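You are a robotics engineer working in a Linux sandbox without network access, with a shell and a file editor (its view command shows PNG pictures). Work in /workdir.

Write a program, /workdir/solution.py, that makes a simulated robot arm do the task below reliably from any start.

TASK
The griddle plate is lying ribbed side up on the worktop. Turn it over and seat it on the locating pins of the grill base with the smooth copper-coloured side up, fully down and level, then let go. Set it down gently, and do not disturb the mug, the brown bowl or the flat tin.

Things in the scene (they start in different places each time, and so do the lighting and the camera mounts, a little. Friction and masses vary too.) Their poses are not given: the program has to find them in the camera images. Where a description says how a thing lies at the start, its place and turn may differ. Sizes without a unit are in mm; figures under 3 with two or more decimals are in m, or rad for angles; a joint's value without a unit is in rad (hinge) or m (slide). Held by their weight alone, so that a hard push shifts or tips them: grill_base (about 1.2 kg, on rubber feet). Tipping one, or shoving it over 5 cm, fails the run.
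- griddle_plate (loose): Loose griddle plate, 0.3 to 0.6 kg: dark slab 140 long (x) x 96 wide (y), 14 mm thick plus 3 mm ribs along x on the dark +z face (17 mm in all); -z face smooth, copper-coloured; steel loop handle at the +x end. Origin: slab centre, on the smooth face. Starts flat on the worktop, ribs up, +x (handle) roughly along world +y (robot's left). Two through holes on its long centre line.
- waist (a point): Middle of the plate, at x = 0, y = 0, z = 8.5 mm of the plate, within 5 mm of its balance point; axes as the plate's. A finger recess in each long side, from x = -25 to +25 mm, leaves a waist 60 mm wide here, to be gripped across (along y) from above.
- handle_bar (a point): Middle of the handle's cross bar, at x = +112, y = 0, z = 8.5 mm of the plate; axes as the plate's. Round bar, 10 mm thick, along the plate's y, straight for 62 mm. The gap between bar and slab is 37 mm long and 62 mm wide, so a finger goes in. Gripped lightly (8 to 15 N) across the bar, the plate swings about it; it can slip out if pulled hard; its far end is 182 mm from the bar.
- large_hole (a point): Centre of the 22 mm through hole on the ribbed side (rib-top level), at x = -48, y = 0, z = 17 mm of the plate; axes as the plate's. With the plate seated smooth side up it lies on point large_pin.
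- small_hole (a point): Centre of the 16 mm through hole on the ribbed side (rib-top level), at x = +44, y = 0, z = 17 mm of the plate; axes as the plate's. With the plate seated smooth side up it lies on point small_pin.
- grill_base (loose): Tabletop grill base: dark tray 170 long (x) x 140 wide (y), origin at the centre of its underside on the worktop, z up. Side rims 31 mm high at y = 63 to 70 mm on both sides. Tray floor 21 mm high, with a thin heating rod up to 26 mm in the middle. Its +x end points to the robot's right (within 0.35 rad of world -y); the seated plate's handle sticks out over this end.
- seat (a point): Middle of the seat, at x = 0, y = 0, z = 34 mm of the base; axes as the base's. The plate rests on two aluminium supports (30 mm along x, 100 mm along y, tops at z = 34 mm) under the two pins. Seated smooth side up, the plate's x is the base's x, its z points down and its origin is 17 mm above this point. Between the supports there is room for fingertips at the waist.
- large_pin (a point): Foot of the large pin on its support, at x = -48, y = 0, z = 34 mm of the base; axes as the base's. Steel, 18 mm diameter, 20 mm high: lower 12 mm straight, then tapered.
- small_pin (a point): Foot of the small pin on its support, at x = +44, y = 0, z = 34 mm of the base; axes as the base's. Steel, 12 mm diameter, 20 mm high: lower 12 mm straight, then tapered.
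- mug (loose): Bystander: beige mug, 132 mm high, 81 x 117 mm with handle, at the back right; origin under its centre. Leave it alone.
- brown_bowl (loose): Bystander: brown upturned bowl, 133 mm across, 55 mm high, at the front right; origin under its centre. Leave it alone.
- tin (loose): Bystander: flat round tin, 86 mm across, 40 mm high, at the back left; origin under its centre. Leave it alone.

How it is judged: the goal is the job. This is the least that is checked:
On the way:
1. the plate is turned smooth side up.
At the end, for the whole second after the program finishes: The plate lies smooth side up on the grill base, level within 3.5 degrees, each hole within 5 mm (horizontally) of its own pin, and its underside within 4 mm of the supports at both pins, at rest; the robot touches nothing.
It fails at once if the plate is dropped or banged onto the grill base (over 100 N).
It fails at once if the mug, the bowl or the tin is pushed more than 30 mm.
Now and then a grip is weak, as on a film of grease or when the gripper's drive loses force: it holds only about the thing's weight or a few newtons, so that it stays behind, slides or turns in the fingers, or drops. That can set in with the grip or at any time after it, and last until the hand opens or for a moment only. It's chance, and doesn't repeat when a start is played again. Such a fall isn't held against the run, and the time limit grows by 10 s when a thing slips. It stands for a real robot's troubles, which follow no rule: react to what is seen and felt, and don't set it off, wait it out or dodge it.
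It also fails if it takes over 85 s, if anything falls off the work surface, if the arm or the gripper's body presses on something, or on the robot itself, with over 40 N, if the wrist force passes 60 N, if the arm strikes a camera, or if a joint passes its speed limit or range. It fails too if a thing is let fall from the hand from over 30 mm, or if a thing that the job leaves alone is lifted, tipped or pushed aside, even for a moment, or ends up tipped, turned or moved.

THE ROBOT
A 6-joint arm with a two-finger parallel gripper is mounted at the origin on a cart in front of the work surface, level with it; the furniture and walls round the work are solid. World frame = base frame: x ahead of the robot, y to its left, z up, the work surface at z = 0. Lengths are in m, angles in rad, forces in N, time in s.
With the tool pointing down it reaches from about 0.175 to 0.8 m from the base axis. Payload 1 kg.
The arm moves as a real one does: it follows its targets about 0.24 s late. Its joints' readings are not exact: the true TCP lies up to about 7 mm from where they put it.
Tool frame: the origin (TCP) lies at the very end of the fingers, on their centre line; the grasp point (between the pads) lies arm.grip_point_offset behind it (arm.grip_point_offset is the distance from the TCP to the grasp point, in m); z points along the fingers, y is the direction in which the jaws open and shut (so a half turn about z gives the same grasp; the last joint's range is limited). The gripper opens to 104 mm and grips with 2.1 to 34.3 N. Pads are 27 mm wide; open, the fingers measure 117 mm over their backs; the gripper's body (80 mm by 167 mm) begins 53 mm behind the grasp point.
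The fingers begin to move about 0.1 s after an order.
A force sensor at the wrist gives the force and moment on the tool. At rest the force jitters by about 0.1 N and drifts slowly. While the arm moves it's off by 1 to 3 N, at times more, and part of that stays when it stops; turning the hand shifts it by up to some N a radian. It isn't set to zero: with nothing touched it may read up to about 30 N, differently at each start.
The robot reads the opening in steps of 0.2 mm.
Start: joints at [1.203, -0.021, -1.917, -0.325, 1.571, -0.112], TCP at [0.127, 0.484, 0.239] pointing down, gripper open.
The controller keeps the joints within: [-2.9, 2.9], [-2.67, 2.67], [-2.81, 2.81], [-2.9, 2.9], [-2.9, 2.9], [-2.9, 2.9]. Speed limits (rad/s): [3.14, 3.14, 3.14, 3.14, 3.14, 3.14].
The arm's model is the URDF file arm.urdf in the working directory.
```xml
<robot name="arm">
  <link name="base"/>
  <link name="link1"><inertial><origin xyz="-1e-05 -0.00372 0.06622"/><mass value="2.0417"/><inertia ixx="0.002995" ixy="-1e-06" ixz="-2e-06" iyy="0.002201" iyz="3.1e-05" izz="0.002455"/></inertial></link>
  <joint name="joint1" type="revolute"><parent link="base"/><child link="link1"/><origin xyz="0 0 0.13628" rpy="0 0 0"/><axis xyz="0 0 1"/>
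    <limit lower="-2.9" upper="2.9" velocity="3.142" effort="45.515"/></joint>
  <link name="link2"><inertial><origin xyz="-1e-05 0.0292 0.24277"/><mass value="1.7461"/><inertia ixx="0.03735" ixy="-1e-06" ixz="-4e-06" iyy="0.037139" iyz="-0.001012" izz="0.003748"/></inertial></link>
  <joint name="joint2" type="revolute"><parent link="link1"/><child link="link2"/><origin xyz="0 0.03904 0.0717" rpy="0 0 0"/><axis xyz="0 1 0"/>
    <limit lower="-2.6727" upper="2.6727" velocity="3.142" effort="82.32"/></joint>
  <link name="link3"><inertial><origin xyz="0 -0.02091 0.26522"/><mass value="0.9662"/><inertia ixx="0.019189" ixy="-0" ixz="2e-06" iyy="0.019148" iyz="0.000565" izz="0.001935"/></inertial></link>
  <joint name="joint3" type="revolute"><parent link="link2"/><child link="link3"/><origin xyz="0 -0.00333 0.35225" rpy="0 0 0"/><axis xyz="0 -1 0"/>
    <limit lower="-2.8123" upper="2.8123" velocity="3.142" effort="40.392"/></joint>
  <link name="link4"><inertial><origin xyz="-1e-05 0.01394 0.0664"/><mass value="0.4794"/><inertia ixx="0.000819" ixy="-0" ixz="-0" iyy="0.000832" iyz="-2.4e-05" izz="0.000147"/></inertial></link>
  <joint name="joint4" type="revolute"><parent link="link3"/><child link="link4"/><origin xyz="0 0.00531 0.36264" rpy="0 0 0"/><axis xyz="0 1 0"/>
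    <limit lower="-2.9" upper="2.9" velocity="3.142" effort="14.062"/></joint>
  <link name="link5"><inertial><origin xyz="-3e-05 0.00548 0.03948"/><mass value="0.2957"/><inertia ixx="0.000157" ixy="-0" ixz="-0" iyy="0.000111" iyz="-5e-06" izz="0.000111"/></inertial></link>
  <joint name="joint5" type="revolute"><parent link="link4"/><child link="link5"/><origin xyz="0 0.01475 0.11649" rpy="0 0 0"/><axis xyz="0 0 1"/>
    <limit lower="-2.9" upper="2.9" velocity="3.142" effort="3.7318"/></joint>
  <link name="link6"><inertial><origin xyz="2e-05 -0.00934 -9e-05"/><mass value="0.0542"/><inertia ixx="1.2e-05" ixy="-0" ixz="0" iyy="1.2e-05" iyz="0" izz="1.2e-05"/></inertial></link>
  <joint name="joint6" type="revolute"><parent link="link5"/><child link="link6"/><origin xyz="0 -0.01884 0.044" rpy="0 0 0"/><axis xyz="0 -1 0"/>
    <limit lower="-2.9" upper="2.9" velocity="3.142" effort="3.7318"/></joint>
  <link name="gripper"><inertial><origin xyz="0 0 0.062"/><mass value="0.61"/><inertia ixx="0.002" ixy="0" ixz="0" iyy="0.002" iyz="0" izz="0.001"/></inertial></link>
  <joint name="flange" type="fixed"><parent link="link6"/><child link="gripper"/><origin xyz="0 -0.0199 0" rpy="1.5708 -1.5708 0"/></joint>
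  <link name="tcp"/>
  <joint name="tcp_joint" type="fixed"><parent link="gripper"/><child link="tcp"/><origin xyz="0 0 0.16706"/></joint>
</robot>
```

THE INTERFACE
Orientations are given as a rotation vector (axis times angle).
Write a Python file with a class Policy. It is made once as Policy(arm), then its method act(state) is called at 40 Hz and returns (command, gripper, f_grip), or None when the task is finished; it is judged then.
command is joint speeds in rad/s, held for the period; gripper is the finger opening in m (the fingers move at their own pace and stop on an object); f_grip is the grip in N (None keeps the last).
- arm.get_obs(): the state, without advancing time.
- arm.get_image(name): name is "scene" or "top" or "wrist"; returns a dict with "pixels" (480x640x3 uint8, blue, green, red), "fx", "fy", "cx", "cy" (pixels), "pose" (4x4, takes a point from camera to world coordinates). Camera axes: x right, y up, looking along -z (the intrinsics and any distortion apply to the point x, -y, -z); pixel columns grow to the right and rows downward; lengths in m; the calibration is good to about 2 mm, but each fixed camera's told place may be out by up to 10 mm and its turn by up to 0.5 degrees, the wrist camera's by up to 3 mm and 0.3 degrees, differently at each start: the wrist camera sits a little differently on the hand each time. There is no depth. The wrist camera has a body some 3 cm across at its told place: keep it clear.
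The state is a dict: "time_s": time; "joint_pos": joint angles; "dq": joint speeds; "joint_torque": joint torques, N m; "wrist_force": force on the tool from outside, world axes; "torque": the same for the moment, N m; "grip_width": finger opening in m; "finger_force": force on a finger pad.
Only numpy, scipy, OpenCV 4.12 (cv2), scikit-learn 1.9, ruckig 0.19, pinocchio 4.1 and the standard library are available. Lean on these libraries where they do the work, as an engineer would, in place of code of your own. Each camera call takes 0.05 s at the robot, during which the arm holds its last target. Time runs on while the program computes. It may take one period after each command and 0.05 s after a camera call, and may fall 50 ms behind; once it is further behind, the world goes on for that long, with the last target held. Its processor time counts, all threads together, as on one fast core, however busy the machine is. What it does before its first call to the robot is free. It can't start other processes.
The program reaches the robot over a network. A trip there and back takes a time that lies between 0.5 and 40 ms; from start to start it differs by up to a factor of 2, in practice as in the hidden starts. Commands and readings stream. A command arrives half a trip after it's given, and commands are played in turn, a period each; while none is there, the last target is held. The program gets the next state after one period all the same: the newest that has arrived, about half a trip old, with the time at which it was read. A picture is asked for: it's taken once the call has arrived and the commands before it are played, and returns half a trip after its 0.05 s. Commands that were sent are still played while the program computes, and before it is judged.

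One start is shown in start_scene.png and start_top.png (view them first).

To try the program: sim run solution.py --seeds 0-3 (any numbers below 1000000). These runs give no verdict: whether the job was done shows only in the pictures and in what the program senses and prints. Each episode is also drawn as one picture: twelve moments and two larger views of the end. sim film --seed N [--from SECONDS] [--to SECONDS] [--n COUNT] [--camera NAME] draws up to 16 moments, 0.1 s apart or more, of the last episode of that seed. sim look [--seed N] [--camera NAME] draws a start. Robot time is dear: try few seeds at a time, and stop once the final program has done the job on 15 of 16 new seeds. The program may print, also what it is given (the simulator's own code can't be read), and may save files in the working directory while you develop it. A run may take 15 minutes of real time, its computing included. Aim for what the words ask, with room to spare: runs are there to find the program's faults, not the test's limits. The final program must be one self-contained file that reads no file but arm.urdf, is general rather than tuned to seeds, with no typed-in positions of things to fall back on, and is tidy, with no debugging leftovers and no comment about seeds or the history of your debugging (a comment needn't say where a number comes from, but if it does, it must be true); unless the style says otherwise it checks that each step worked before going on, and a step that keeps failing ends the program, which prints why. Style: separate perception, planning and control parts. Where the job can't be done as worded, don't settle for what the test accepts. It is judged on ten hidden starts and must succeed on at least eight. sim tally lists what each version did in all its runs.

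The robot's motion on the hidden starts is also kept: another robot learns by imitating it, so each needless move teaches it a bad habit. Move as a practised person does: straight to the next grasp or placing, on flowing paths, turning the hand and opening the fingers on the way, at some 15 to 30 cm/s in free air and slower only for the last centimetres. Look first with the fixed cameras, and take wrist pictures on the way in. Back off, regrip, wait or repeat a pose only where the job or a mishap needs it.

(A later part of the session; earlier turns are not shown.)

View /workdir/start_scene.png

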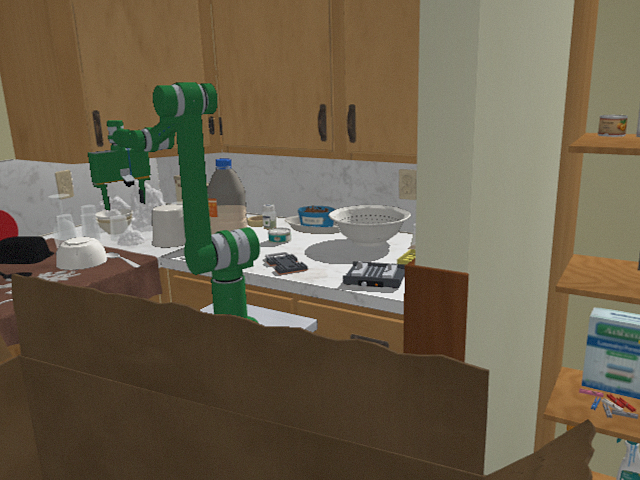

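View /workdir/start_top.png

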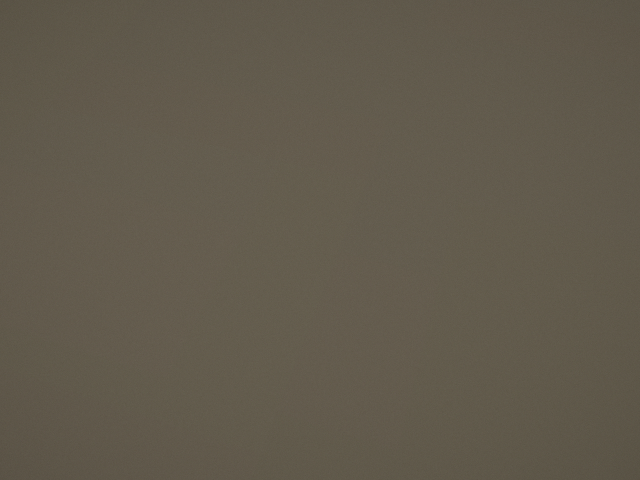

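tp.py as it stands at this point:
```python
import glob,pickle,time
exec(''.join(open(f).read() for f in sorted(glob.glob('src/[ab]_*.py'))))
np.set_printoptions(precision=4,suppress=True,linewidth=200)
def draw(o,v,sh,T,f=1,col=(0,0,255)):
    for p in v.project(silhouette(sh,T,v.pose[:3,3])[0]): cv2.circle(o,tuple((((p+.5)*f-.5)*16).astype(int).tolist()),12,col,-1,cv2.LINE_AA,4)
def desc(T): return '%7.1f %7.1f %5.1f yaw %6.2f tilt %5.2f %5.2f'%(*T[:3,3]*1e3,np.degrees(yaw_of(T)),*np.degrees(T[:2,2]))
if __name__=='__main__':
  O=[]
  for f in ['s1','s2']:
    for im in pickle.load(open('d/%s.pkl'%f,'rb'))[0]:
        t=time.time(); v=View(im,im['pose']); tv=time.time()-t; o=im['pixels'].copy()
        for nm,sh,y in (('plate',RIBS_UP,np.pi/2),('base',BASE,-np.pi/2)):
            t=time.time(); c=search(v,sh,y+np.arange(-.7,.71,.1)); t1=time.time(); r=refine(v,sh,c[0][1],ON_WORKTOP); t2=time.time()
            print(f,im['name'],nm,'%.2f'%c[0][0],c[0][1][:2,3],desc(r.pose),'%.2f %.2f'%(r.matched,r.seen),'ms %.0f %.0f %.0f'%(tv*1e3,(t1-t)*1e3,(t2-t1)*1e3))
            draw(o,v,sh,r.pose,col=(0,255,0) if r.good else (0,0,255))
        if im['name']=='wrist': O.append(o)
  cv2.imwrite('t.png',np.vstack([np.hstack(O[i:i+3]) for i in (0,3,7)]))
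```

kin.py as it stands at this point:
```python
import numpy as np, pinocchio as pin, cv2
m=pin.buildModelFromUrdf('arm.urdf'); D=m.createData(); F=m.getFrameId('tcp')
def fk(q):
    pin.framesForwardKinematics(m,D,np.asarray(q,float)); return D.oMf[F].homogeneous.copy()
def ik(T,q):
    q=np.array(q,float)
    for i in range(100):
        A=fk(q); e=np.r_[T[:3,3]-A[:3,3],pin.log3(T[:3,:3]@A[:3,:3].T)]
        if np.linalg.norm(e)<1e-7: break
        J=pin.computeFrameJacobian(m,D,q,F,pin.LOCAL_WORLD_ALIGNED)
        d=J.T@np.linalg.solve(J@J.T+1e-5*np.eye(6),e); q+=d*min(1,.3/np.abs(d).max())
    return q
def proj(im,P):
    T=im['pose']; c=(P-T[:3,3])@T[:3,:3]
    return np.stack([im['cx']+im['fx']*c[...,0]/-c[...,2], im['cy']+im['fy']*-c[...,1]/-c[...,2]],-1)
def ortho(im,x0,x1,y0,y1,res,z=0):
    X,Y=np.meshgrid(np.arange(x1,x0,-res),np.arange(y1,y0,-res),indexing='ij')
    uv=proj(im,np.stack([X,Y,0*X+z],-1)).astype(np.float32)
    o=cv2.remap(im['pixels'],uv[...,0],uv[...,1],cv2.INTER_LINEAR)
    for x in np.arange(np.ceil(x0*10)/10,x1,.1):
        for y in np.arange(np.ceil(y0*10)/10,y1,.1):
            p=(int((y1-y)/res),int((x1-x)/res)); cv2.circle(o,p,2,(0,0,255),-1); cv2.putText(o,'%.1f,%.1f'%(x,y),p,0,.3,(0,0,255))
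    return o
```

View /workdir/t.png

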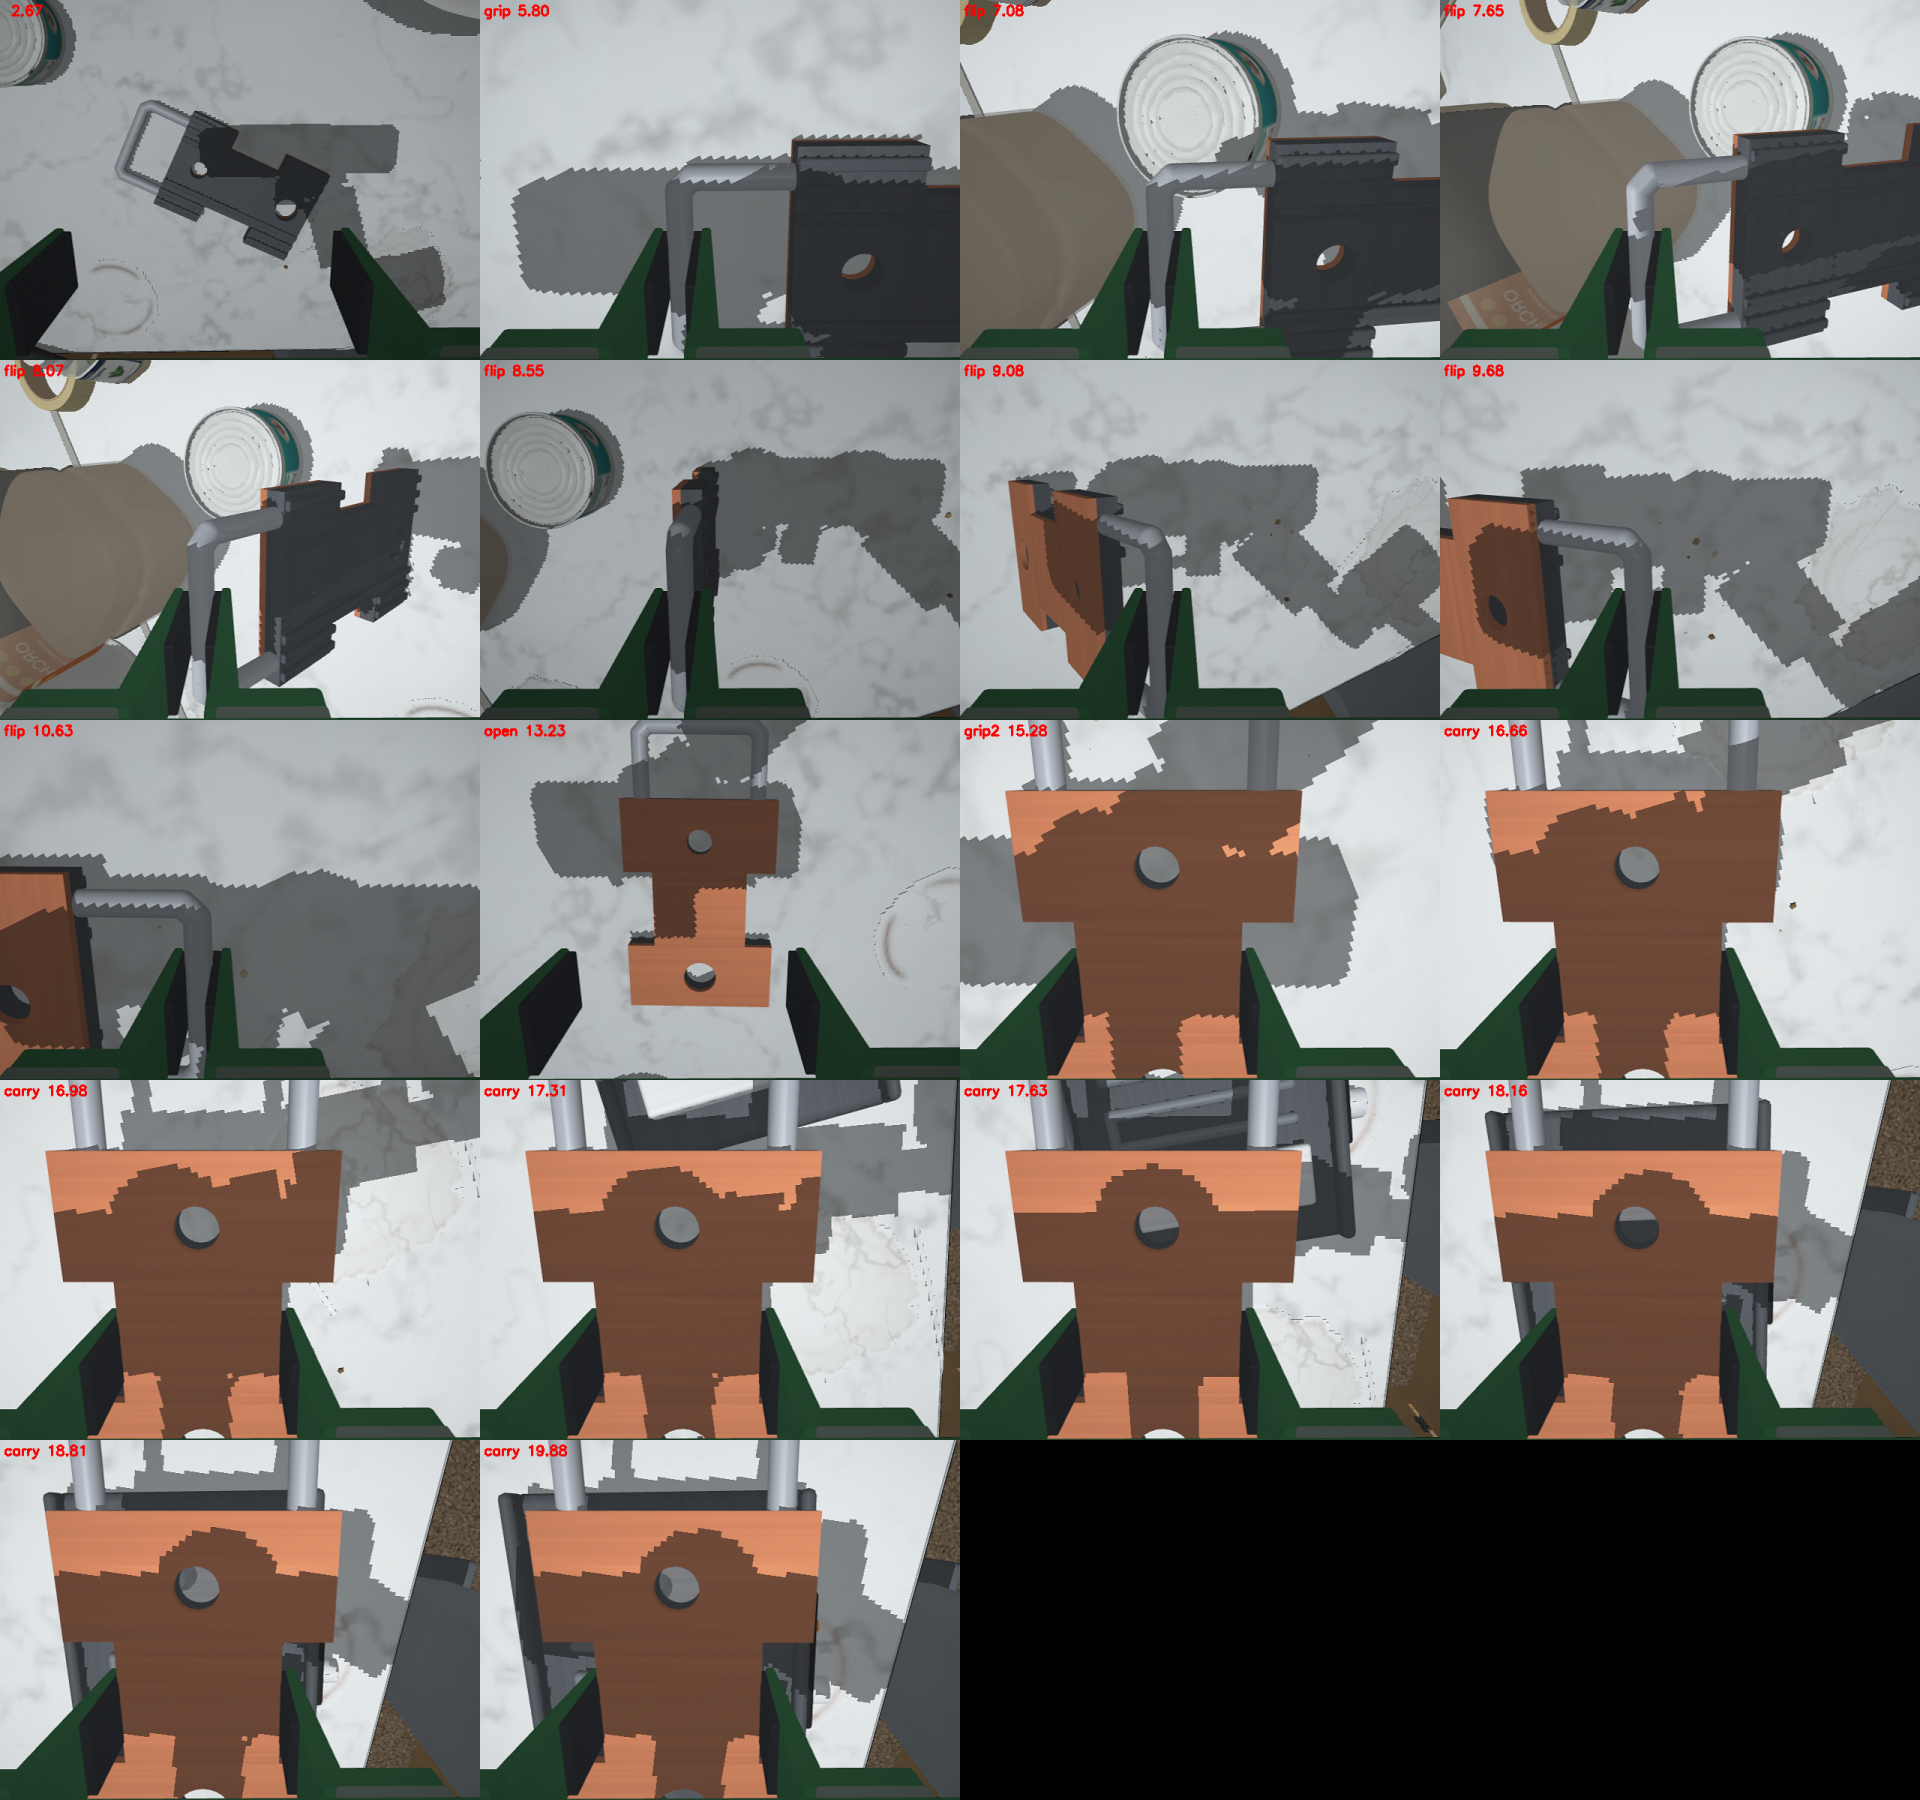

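```bash
cd /workdir; cat > tb.py <<'E'
from tp import *
import copy
def groups(sh):
    e=sh.edges; g={}
    for i,r in enumerate(e):
        k=('sup%+d'%np.sign(r[0]) if r[7]<0 else 'out')+' n(%+d,%+d)'%(round(r[2]),round(r[3])); g.setdefault(k,[]).append(i)
    return g
O=[]
for f,ks,zz in (('s1',(0,1,4),-.0035),('s2',(1,2,3),-.0037)):
    W=[i for i in pickle.load(open('d/%s.pkl'%f,'rb'))[0] if i['name']=='wrist']
    for k in ks:
        im=W[k]; v=View(im,im['pose']); T=search(v,BASE,-np.pi/2+np.arange(-.4,.41,.1))[0][1]; T[2,3]=zz
        sp=ON_WORKTOP.copy(); sp[2:5]=1e-4; r=refine(v,BASE,T,sp); T=r.pose
        P,N=silhouette(BASE,T,v.pose[:3,3]); px=v.project(P); al=v.project(P+1e-4*np.cross([0,0,1],N))-px; d=al[:,::-1]*[-1,1]/np.linalg.norm(al,axis=1)[:,None]
        sc=((v.project(P+1e-3*N)-px)*d).sum(1); o,fo,vi=edge_offsets(v,BASE,px,d,7)
        print(f,k,desc(T),'%.2f'%r.matched)
        for g,ix in groups(BASE).items():
            ix=[i for i in ix if fo[i]]
            if len(ix)>4:
                e=v.pose[:3,3]-P[ix].mean(0); print('    %-16s res %5.2f  view tan %5.2f'%(g,np.median(o[ix]/sc[ix]),e@N[ix[0]]/e[2]))
        if k in(4,3,2,0):
            o=cv2.resize(cv2.convertScaleAbs(im['pixels'],alpha=1.5),None,fx=2.5,fy=2.5,interpolation=cv2.INTER_CUBIC); draw(o,v,BASE,T,2.5); c=(np.clip(v.project(T[:3,3]),[200,160],[440,320])*2.5).astype(int); O.append(o[c[1]-400:c[1]+400,c[0]-500:c[0]+500])
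cv2.imwrite('t.png',np.vstack([np.hstack(O[:2]),np.hstack(O[2:])]))
E
python3 tb.py
```

View /workdir/t.png

```text
s1 0   565.9   287.4  -3.5 yaw -70.25 tilt  0.00 -0.00 0.53
    sup-1 n(+0,-1)   res -2.96  view tan  0.10
    sup-1 n(+1,+0)   res -0.14  view tan  0.09
    sup-1 n(+0,+1)   res -0.14  view tan -0.33
    sup-1 n(-1,+0)   res -2.15  view tan -0.16
    sup+1 n(+0,-1)   res -3.05  view tan  0.10
    sup+1 n(+1,+0)   res  0.29  view tan -0.12
    sup+1 n(+0,+1)   res -0.17  view tan -0.33
    sup+1 n(-1,+0)   res -1.80  view tan  0.05
    out n(+0,-1)     res  1.25  view tan  0.05
    out n(+0,+1)     res  0.03  view tan -0.37
    out n(+1,+0)     res -0.20  view tan -0.17
    out n(-1,+0)     res -2.44  view tan -0.21
s1 1   563.3   288.1  -3.5 yaw -68.50 tilt -0.00 -0.00 0.38
    sup+1 n(+0,-1)   res -4.55  view tan  0.22
    sup+1 n(+1,+0)   res -4.34  view tan  0.37
    sup+1 n(+0,+1)   res  0.05  view tan -0.44
    sup+1 n(-1,+0)   res -1.38  view tan -0.44
    out n(+0,-1)     res  0.34  view tan  0.17
    out n(+0,+1)     res  0.18  view tan -0.48
    out n(+1,+0)     res -1.55  view tan  0.30
s1 4   567.5   288.4  -3.5 yaw -70.32 tilt -0.00 -0.00 0.40
    sup-1 n(+0,-1)   res -0.76  view tan -0.25
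    sup-1 n(+1,+0)   res  0.63  view tan  0.54
    sup-1 n(-1,+0)   res -1.68  view tan -0.68
    sup+1 n(+0,-1)   res -1.08  view tan -0.25
    sup+1 n(+1,+0)   res -2.07  view tan  0.21
    sup+1 n(+0,+1)   res -0.09  view tan -0.12
    sup+1 n(-1,+0)   res -1.64  view tan -0.33
    out n(+0,-1)     res  1.30  view tan -0.32
    out n(+0,+1)     res  0.01  view tan -0.19
    out n(+1,+0)     res -0.02  view tan  0.11
    out n(-1,+0)     res -3.04  view tan -0.72
s2 1   476.4  -138.2  -3.7 yaw -79.67 tilt -0.00 -0.00 0.74
    sup-1 n(+1,+0)   res -0.18  view tan -0.24
    sup-1 n(+0,+1)   res -0.24  view tan  0.01
    sup-1 n(-1,+0)   res -0.13  view tan  0.17
    sup+1 n(+0,-1)   res -0.66  view tan -0.23
    sup+1 n(+1,+0)   res -0.86  view tan -0.44
    sup+1 n(+0,+1)   res -0.49  view tan  0.01
    sup+1 n(-1,+0)   res -0.06  view tan  0.36
    out n(+0,-1)     res -0.32  view tan -0.27
    out n(+0,+1)     res -0.06  view tan -0.03
    out n(+1,+0)     res -2.67  view tan -0.48
    out n(-1,+0)     res -1.08  view tan  0.12
s2 2   474.7  -136.9  -3.7 yaw -79.93 tilt -0.00 -0.00 0.81
    sup-1 n(+0,-1)   res -0.56  view tan -0.14
    sup-1 n(+1,+0)   res -0.53  view tan  0.27
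    sup-1 n(+0,+1)   res -0.31  view tan -0.09
    sup-1 n(-1,+0)   res -0.27  view tan -0.35
    sup+1 n(+0,-1)   res -0.77  view tan -0.14
    sup+1 n(+1,+0)   res -0.18  view tan  0.07
    sup+1 n(+0,+1)   res -0.25  view tan -0.09
    sup+1 n(-1,+0)   res -0.28  view tan -0.14
    out n(+0,-1)     res -0.07  view tan -0.18
    out n(+0,+1)     res -0.06  view tan -0.14
    out n(+1,+0)     res -0.45  view tan  0.01
    out n(-1,+0)     res -1.51  view tan -0.39
s2 3   474.1  -139.1  -3.7 yaw -79.82 tilt -0.00 -0.00 0.58
    sup-1 n(+0,-1)   res -1.40  view tan -0.74
    sup-1 n(+1,+0)   res -0.13  view tan  0.13
    sup-1 n(+0,+1)   res -3.23  view tan  0.35
    sup-1 n(-1,+0)   res -0.19  view tan -0.25
    sup+1 n(+0,-1)   res -1.91  view tan -0.74
    sup+1 n(+1,+0)   res -0.34  view tan -0.20
    sup+1 n(+0,+1)   res  1.43  view tan  0.35
    sup+1 n(-1,+0)   res  0.03  view tan  0.09
    out n(+0,-1)     res -0.51  view tan -0.80
    out n(+0,+1)     res -0.11  view tan  0.27
    out n(+1,+0)     res -1.60  view tan -0.28
    out n(-1,+0)     res -1.09  view tan -0.32
```

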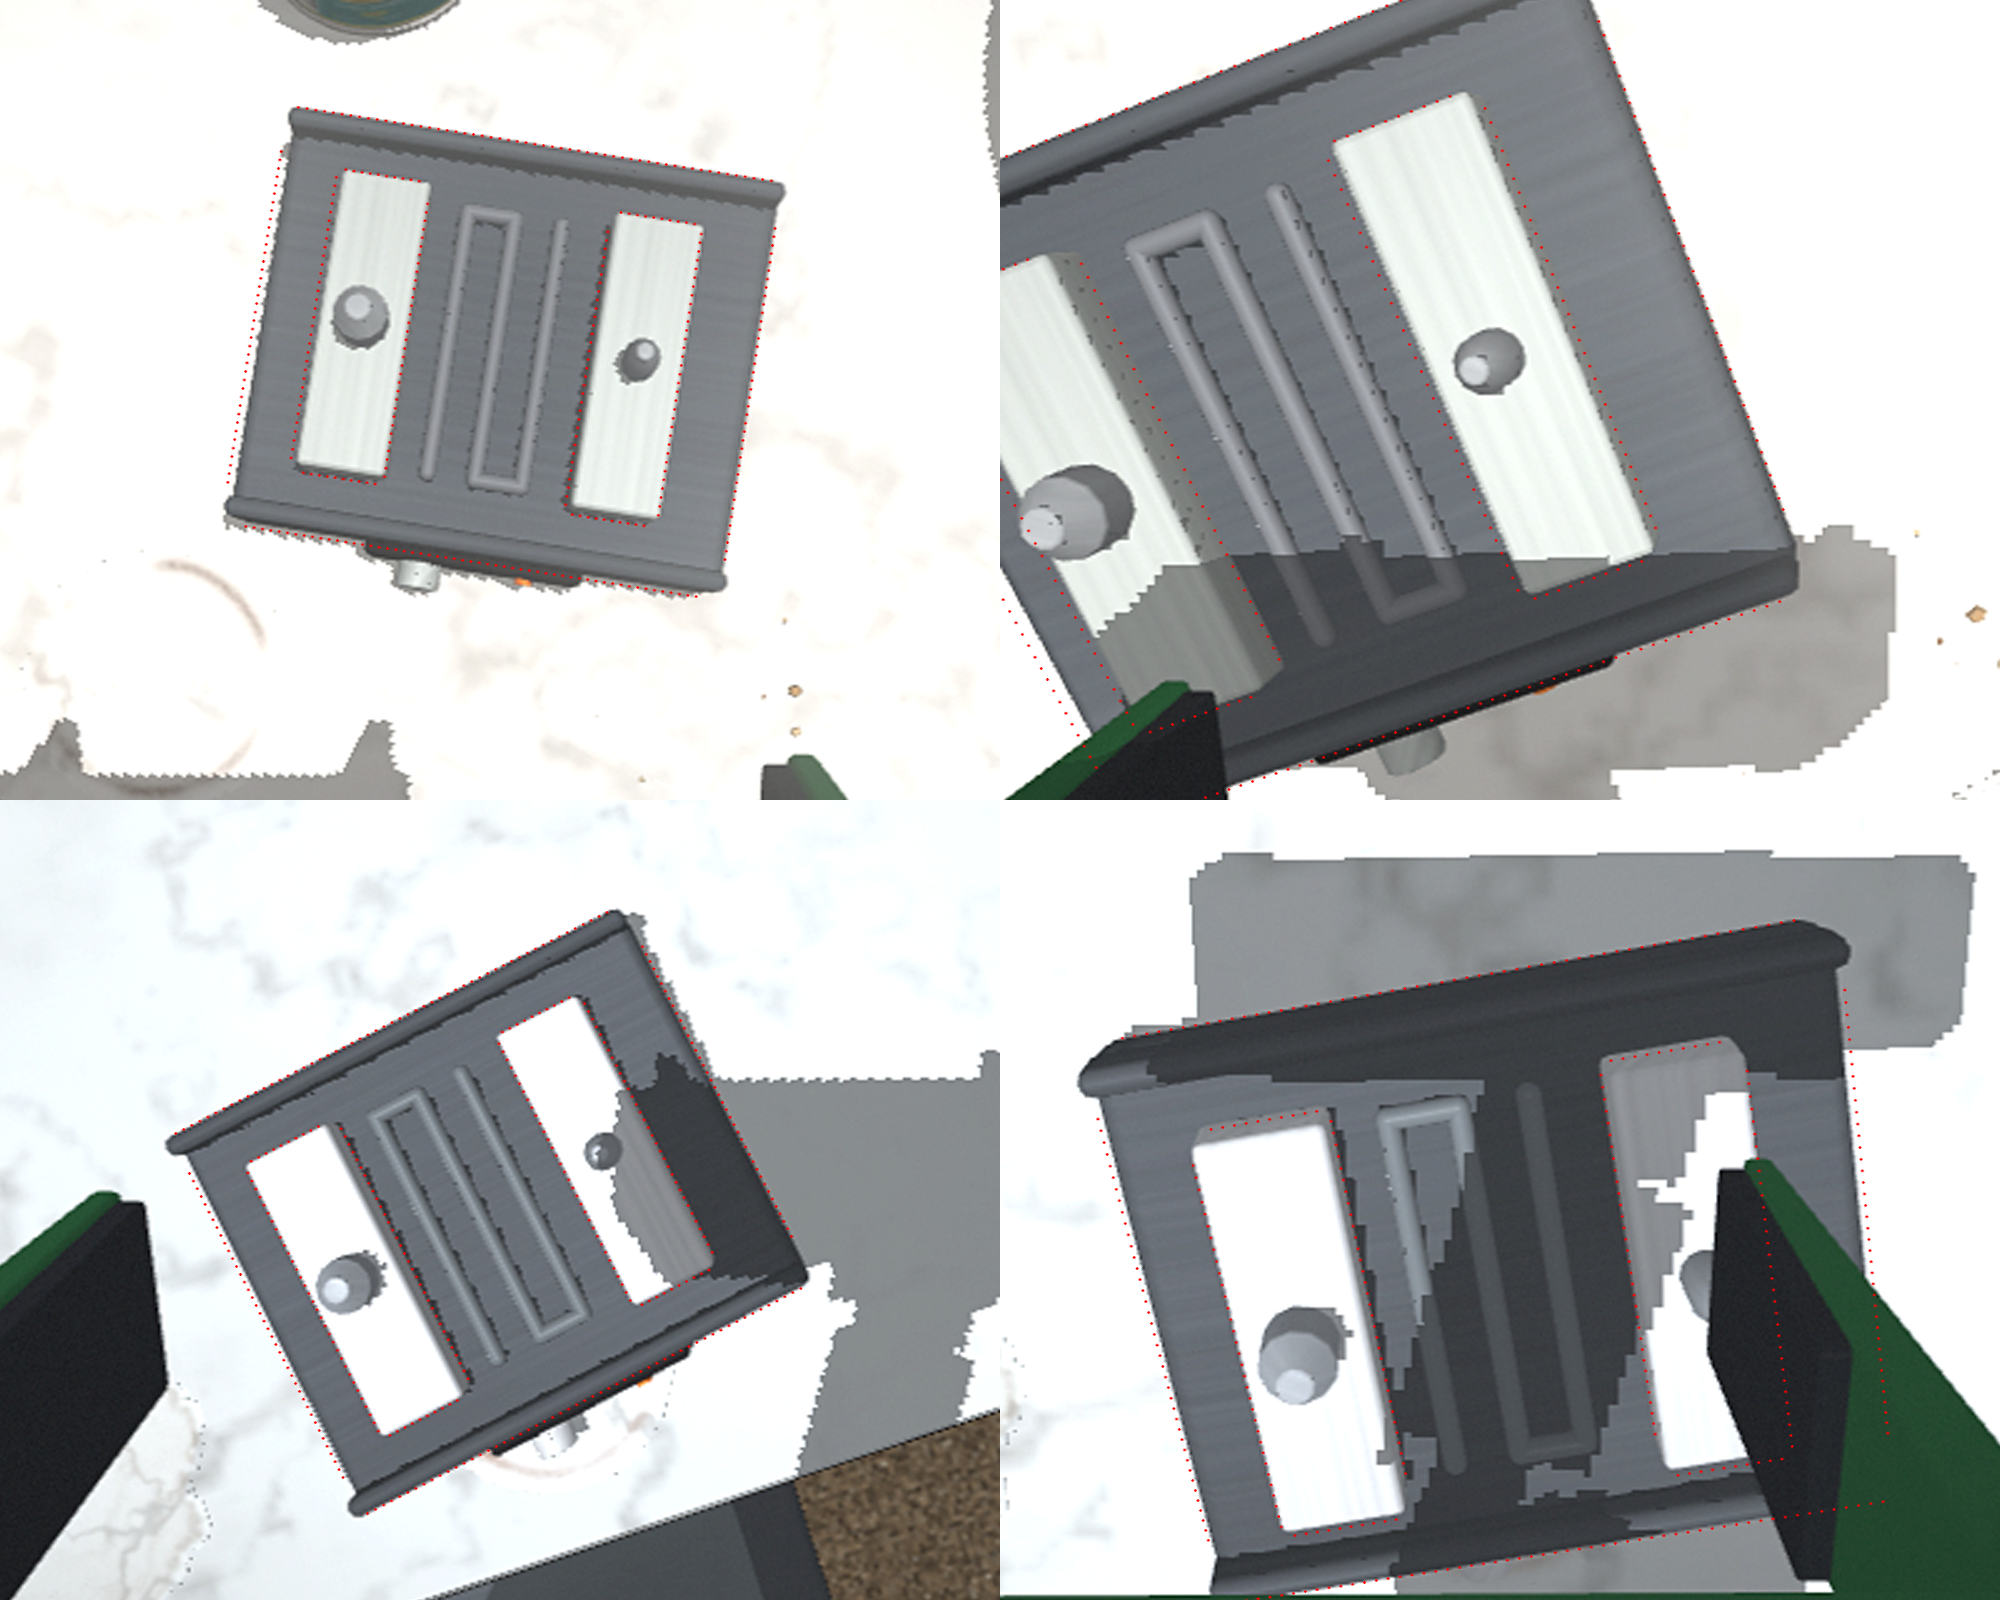

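```bash
cd /workdir; python3 -c "
from kin import *
import pickle
I=pickle.load(open('d/s2.pkl','rb'))[0]; im=I[6]
o=cv2.resize(im['pixels'][130:300,140:440],None,fx=5,fy=5,interpolation=cv2.INTER_CUBIC)
def circ(c,r,z,col):
    t=np.linspace(0,6.28,60); P=np.c_[c[0]+r*np.cos(t),c[1]+r*np.sin(t),0*t+z]
    for p in (proj(im,P)+.5-[140,130])*5: cv2.circle(o,(int(p[0]),int(p[1])),2,col,-1)
circ((.80,.045),.135,.115,(0,0,255)); circ((.80,.045),.07,0,(0,0,255)); circ((.72,.58),.07,0,(255,0,0)); circ((.72,.58),.07,.17,(255,0,0)); circ((.72,.58),.025,.28,(255,0,0))
cv2.imwrite('t.png',o)
"
```

View /workdir/t.png

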